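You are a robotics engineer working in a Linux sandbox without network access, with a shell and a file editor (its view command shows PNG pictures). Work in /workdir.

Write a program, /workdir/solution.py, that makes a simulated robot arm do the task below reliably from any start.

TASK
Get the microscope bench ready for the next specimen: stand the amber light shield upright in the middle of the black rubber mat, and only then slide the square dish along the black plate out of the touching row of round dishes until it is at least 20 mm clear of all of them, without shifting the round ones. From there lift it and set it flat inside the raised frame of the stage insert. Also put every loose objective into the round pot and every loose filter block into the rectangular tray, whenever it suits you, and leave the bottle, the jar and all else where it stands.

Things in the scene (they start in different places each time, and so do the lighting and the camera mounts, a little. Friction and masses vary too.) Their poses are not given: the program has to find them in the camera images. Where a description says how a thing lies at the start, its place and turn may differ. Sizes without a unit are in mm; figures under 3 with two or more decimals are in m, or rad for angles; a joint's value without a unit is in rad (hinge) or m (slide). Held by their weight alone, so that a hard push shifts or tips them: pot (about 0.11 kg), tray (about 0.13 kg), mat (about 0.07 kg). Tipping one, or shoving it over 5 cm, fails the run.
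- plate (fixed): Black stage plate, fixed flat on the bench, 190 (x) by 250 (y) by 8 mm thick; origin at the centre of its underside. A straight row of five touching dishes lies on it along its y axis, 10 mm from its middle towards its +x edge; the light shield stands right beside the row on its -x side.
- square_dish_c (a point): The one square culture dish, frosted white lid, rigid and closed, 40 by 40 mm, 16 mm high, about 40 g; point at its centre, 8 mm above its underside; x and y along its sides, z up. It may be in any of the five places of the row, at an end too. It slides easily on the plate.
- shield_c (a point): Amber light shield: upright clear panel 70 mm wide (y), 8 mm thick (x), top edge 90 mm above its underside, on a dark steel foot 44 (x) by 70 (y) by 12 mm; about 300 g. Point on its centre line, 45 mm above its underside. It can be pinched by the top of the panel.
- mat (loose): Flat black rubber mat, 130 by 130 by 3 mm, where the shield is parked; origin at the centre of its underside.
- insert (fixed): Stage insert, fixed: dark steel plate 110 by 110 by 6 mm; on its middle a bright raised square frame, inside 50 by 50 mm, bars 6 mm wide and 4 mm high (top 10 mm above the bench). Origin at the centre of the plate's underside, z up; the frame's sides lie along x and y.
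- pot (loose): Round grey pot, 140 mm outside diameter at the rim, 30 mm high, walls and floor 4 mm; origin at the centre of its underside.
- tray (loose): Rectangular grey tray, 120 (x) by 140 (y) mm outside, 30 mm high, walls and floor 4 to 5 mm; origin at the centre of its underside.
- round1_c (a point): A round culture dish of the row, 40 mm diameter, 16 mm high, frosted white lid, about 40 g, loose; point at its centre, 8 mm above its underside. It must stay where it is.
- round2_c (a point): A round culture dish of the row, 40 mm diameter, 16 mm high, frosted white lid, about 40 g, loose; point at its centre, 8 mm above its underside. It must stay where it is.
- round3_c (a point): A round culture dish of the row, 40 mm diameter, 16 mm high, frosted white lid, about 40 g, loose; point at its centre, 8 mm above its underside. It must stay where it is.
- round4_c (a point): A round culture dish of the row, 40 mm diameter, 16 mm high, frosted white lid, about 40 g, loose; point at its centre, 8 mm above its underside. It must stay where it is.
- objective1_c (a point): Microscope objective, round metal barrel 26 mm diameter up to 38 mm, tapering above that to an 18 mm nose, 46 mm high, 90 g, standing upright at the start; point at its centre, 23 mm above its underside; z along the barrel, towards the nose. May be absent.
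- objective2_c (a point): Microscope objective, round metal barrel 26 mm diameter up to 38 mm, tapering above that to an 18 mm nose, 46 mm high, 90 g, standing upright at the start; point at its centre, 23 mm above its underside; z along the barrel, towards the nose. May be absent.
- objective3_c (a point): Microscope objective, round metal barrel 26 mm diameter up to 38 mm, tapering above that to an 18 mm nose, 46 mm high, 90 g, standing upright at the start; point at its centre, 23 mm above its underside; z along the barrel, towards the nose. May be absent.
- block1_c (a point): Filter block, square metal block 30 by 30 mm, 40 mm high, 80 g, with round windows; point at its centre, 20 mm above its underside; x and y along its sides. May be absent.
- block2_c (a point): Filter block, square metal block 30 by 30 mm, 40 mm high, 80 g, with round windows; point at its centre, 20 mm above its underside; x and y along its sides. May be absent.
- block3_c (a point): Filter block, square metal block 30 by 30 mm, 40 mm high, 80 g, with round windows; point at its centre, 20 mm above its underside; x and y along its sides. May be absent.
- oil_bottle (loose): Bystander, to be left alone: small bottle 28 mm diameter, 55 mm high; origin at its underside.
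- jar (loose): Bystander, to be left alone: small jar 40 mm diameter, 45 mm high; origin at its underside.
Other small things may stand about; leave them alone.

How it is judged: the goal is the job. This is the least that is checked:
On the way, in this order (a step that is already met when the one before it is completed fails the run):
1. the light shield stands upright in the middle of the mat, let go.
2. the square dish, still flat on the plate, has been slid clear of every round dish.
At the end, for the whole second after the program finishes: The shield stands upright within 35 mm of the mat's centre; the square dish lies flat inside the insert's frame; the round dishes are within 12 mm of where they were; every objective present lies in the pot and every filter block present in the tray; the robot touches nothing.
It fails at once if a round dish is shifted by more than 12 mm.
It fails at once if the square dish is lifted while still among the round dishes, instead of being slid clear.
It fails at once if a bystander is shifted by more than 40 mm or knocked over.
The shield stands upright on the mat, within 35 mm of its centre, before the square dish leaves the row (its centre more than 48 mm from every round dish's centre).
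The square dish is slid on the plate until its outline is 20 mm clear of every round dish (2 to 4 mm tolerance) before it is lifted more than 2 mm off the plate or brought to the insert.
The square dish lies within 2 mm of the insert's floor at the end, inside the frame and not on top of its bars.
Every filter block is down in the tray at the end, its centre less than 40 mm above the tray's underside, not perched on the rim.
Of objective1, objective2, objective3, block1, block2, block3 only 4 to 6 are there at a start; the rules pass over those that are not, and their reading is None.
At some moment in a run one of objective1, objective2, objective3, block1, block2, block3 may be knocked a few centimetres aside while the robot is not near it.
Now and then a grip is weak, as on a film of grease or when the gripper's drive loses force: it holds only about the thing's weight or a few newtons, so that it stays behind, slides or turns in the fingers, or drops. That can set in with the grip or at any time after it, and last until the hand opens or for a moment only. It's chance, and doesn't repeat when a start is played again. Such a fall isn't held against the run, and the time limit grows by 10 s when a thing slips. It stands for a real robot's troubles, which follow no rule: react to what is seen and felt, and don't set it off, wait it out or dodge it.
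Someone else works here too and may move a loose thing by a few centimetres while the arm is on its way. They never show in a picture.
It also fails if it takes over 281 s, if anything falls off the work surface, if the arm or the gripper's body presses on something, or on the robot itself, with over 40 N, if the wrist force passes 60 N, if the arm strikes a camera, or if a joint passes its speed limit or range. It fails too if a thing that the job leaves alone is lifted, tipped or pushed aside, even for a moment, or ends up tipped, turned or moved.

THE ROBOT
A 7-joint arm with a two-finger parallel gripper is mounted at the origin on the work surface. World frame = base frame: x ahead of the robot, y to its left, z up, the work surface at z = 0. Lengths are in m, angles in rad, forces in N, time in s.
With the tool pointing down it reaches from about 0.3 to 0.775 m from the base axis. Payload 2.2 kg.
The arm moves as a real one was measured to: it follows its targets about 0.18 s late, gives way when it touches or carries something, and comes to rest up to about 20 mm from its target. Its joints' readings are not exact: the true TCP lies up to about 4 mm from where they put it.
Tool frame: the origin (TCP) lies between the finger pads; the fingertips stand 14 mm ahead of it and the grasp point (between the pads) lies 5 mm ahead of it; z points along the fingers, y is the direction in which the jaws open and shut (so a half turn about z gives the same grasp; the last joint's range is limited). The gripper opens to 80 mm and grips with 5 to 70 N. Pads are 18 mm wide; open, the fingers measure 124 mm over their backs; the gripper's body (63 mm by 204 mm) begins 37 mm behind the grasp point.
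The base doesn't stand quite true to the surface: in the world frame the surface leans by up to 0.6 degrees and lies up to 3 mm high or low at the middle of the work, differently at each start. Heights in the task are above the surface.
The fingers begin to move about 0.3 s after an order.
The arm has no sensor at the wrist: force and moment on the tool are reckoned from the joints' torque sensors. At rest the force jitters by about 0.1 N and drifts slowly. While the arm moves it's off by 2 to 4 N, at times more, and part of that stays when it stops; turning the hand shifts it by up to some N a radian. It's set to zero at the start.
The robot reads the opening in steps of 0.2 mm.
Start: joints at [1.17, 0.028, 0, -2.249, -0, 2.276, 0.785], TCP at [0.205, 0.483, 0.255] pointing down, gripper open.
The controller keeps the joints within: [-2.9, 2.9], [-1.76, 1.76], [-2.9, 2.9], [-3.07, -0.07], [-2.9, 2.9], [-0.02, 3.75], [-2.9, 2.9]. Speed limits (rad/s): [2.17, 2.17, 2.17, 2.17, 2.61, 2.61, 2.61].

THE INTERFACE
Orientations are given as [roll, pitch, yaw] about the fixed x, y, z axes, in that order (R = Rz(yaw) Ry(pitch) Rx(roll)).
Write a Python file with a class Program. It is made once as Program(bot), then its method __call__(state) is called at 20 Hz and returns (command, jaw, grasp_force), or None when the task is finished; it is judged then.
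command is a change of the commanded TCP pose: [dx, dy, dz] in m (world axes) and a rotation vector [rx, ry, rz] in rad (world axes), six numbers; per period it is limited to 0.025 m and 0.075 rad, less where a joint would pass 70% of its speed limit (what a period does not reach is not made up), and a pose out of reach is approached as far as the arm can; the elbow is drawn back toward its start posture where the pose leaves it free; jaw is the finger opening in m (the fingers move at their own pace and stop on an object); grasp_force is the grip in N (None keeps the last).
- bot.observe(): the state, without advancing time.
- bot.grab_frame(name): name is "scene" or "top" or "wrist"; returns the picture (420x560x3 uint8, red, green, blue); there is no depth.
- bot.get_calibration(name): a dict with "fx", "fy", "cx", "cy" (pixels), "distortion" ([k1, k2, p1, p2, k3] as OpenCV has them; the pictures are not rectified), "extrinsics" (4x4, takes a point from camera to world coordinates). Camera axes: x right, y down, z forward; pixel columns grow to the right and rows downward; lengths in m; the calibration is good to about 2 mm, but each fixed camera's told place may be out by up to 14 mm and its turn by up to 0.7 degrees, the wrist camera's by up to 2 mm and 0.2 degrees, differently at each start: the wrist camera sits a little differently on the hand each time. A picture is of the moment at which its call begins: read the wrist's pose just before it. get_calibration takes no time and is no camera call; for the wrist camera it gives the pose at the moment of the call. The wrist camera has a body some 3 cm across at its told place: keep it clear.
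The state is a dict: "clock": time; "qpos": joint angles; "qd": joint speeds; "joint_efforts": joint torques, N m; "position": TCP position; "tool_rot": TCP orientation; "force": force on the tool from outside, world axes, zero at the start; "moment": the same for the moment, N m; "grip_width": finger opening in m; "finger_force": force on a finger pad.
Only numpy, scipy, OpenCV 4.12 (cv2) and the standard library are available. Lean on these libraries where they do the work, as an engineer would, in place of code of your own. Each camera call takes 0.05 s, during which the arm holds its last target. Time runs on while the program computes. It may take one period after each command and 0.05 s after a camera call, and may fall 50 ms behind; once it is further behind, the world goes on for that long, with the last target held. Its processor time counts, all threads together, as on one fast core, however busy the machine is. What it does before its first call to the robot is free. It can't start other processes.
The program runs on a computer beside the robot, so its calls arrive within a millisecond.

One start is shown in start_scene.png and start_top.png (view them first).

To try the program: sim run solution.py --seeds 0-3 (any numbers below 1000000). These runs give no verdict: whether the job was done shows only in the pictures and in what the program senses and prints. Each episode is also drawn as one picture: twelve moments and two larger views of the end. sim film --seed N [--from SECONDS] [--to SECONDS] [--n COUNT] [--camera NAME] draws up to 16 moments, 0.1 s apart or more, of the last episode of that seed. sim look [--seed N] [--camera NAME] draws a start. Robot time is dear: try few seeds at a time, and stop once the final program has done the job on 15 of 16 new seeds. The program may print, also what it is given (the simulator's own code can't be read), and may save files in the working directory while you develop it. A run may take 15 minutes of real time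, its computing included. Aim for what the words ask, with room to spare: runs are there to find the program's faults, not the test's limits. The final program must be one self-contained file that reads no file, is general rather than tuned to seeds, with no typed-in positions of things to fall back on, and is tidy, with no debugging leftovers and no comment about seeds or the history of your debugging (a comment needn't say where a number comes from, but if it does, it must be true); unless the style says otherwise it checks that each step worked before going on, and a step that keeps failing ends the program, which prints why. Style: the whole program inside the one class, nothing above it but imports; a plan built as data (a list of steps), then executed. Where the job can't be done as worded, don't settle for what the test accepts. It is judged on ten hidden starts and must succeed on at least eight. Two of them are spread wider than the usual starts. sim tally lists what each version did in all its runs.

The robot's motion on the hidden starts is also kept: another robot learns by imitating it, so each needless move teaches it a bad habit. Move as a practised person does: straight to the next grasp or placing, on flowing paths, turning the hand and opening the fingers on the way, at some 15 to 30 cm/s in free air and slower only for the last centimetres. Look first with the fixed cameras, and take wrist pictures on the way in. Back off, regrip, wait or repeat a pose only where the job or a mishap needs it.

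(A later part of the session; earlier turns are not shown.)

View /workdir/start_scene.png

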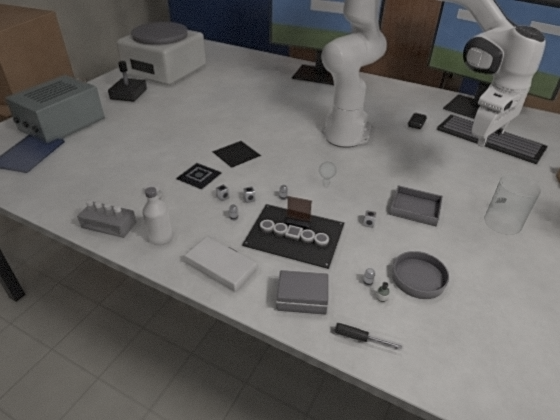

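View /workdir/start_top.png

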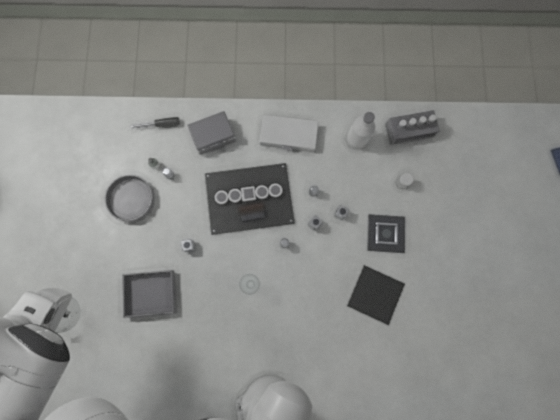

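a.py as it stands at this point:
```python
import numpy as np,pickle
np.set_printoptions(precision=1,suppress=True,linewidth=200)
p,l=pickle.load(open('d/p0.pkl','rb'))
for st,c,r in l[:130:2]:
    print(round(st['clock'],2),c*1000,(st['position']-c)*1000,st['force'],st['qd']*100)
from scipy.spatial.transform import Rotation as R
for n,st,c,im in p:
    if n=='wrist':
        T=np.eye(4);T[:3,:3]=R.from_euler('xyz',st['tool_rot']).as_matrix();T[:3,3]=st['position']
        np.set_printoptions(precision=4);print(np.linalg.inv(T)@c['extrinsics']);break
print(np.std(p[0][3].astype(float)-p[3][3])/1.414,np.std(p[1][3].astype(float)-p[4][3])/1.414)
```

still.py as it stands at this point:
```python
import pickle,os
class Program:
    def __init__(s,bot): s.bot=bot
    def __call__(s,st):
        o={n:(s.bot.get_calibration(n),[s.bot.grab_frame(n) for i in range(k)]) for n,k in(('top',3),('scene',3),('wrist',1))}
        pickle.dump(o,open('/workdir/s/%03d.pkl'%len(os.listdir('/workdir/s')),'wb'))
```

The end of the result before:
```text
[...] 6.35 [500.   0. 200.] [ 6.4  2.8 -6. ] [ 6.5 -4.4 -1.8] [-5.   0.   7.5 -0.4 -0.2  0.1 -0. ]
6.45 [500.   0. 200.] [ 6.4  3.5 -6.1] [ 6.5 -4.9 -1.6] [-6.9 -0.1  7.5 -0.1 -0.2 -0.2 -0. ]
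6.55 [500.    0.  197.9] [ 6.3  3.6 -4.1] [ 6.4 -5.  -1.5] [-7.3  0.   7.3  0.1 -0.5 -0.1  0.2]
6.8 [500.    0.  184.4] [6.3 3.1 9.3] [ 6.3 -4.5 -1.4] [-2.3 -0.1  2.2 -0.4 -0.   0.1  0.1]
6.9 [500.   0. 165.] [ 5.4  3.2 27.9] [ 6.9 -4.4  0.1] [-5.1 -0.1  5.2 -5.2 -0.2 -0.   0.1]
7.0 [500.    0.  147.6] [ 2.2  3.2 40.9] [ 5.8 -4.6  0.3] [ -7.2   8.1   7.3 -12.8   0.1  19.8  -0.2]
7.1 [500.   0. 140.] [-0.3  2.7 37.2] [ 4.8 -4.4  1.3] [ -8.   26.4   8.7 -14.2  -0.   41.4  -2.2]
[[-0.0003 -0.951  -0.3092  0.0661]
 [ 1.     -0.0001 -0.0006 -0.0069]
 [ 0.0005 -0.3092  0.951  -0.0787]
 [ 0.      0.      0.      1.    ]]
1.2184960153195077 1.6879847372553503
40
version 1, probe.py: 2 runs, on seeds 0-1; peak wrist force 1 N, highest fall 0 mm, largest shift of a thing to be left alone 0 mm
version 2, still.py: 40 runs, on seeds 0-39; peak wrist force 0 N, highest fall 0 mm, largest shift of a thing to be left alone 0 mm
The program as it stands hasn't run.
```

```bash
cd /workdir; cat > u.py <<'E'
import numpy as np,pickle,cv2
def load(i):
    o=pickle.load(open('/workdir/s/%03d.pkl'%i,'rb'))
    return {n:(c,np.mean(f,0).astype(np.float32)) for n,(c,f) in o.items()}
def proj(c,P):
    T=c['extrinsics'];Q=(P-T[:3,3])@T[:3,:3];x=Q[...,:2]/Q[...,2:]
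    x=x*(1+c['distortion'][0]*(x**2).sum(-1,keepdims=True))
    return x*[c['fx'],c['fy']]+[c['cx'],c['cy']]
def ortho(c,im,z=0,res=0.002):
    X,Y=np.meshgrid(np.arange(0.85,0.15,-res),np.arange(0.6,-0.6,-res),indexing='ij')
    m=proj(c,np.dstack([X,Y,X*0+z])).astype(np.float32)
    return cv2.remap(im,m[...,0],m[...,1],cv2.INTER_CUBIC)
E
python3 -c "
from u import *
for k in range(3):
  t=[]
  for i in range(k*15,k*15+15):
    if i<40:
      o=ortho(*load(i)['top'])[...,::-1].copy(); o=(o*170/np.median(o)).clip(0,255).astype(np.uint8);cv2.putText(o,str(i),(5,20),0,.7,(0,0,255),2)
    t.append(o)
  cv2.imwrite(f'o{k}.png',np.vstack([np.hstack(t[j:j+3]) for j in range(0,15,3)]))
"
```

View /workdir/o0.png

View /workdir/o1.png

View /workdir/o2.png

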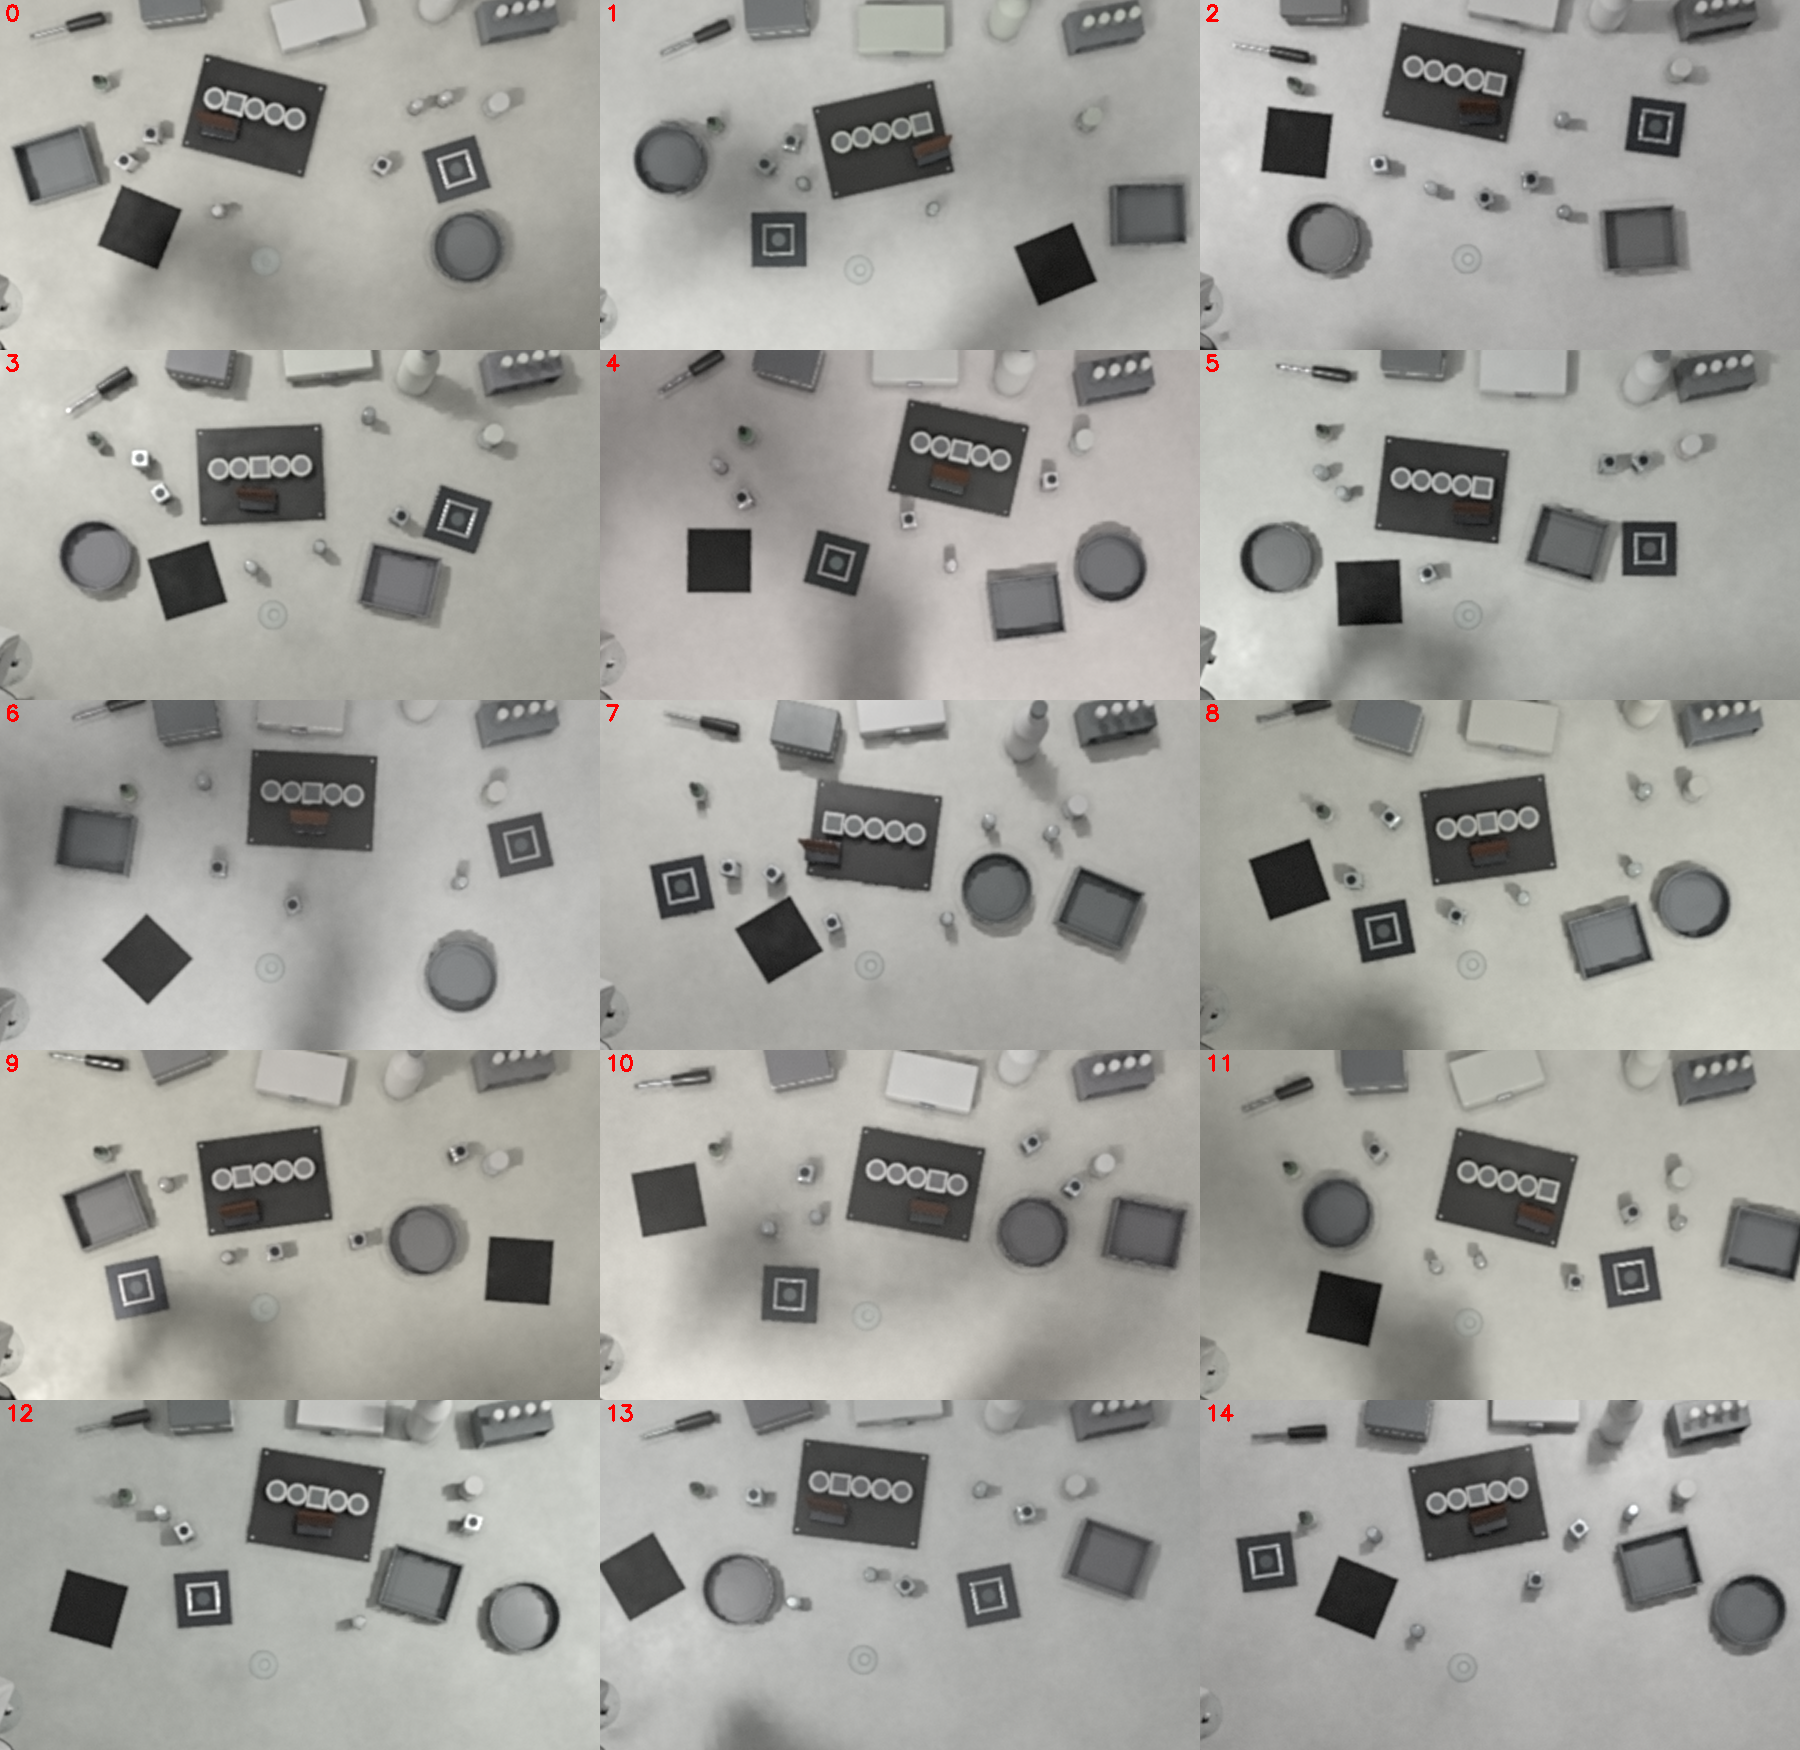

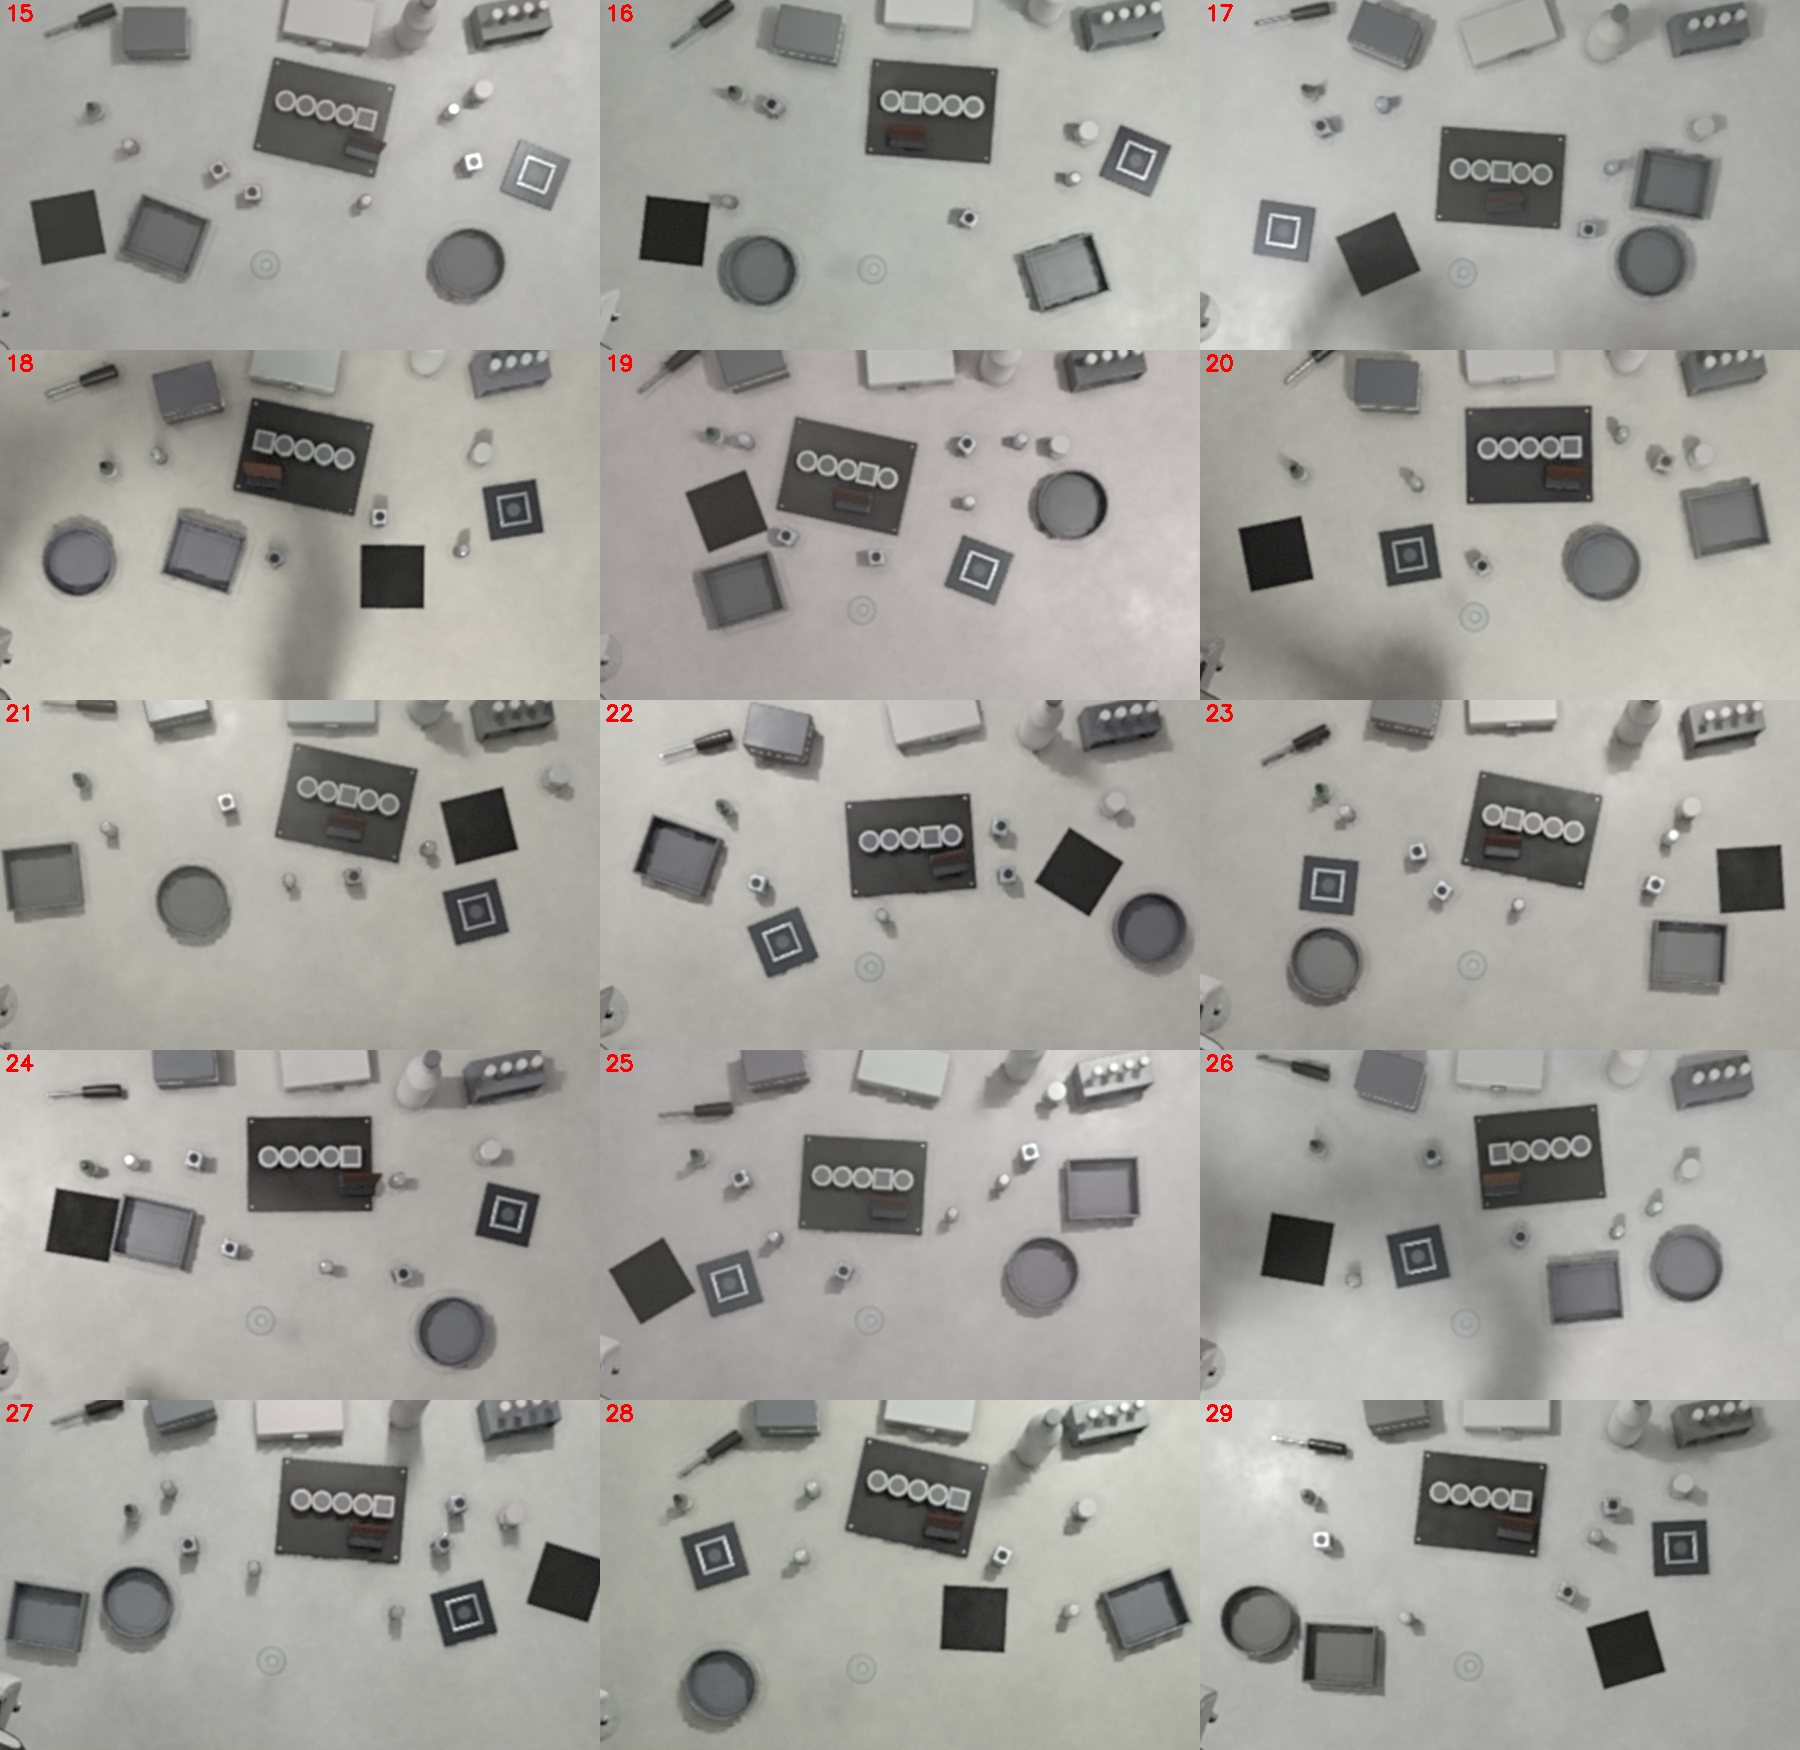

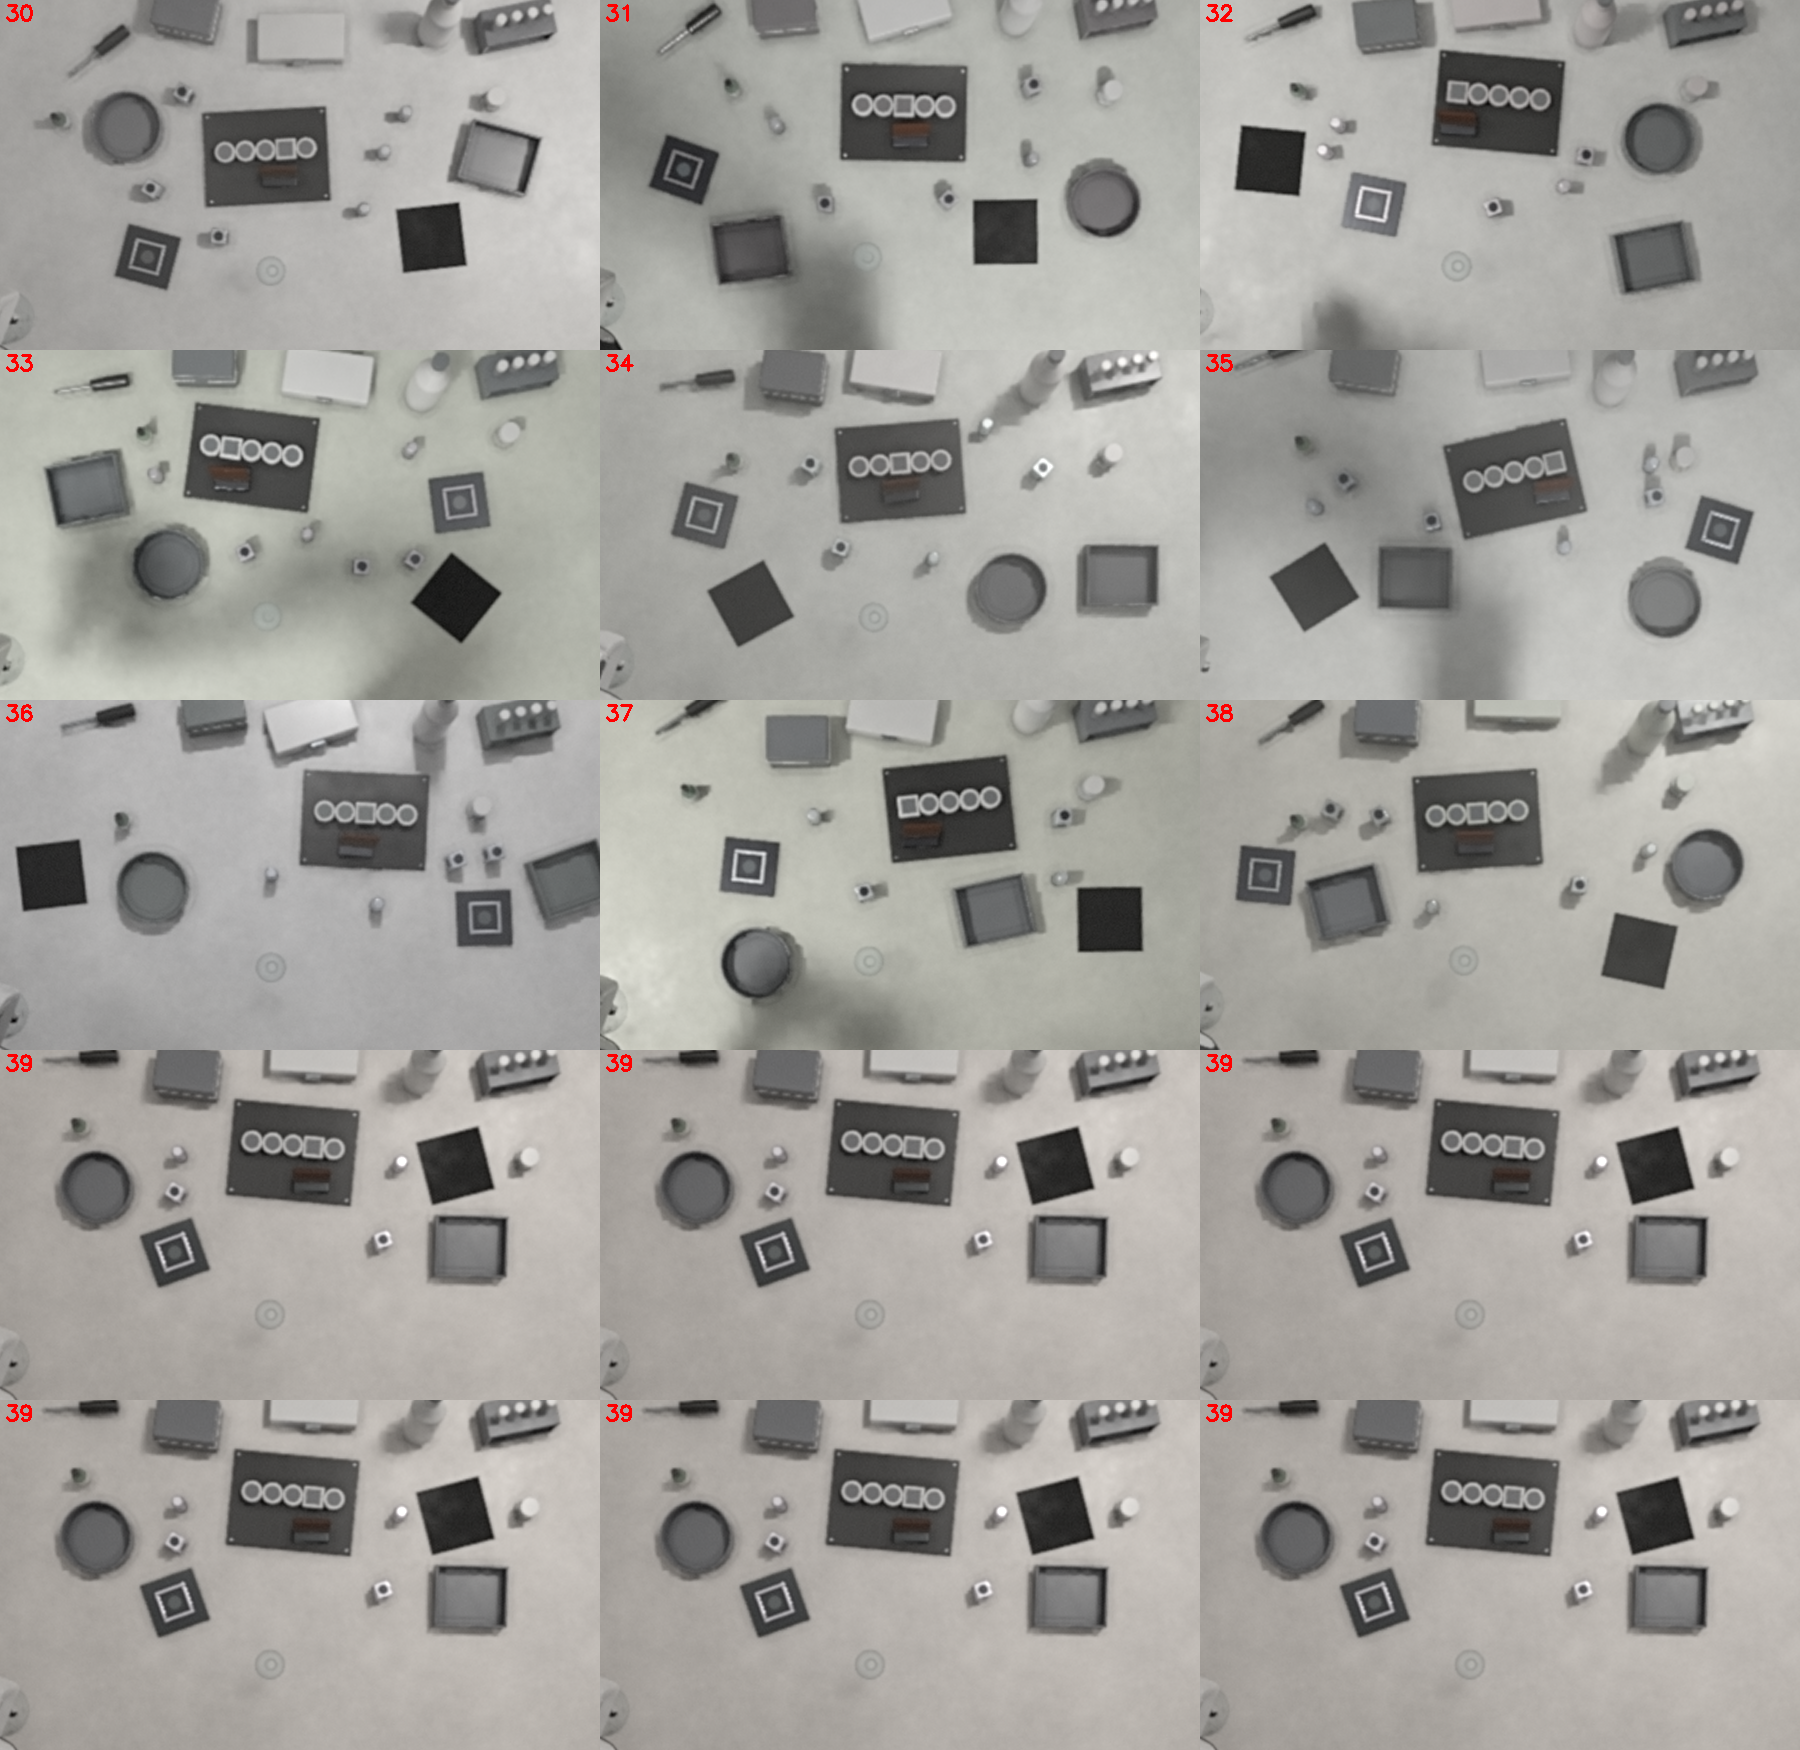

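```bash
cd /workdir; cat > a.py <<'E'
from u import *
np.set_printoptions(precision=3,suppress=True)
def ray(c,p):
    K=np.array([[c['fx'],0,c['cx']],[0,c['fy'],c['cy']],[0,0,1]])
    x=cv2.undistortPoints(np.array([[p]],float),K,c['distortion'])[0,0];T=c['extrinsics'];d=T[:3,:3]@np.r_[x,1];return T[:3,3],d/np.linalg.norm(d)
def tri(l):
    A=0;b=0
    for c,p in l:
        o,d=ray(c,p);M=np.eye(3)-np.outer(d,d);A=A+M;b=b+M@o
    return np.linalg.solve(A,b)
o=load(1);t,s=o['top'][0],o['scene'][0]
f=lambda a,b:tri([(t,(60+a[0]/4,90+a[1]/4)),(s,(100+b[0]/4,130+(b[1]-920)/4))])
print('bulb',f((775,773),(864,1078)),'neck',f((775,773),(860,1140)))
print('big bottle',f((1178,35),(118,1245)),'box',f((635,150),(675,1670)),'white',f((768,207),(603,1492)),'jar',f((1380,352),(158,1162)),'oil',f((385,388),(1123,1447)),'blk',f((520,495),(1005,1335)))
print('plate',f((650,348),(813,1448)))
im=[]
for i in (0,1,3,4,7,18,21,25):
    o=load(i); s=o['scene'][1][110:300,230:560,::-1]; s=((s-s.mean())*2.0+128).clip(0,255); im.append(cv2.resize(s,None,fx=2.5,fy=2.5,interpolation=cv2.INTER_CUBIC))
cv2.imwrite('m.png',np.vstack([np.hstack(im[j:j+2]) for j in range(0,8,2)]))
E
python3 a.py
```

View /workdir/m.png

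```text
bulb [0.314 0.069 0.05 ] neck [ 0.315  0.071 -0.01 ]
big bottle [ 0.818 -0.222  0.146] box [ 0.818  0.169 -0.034] white [0.749 0.071 0.004] jar [ 0.619 -0.388  0.017] oil [0.6   0.355 0.038] blk [0.521 0.256 0.025]
plate [ 0.641  0.166 -0.014]
[ WARN:0@0.135] global loadsave.cpp:1063 imwrite_ Unsupported depth image for selected encoder is fallbacked to CV_8U.
```

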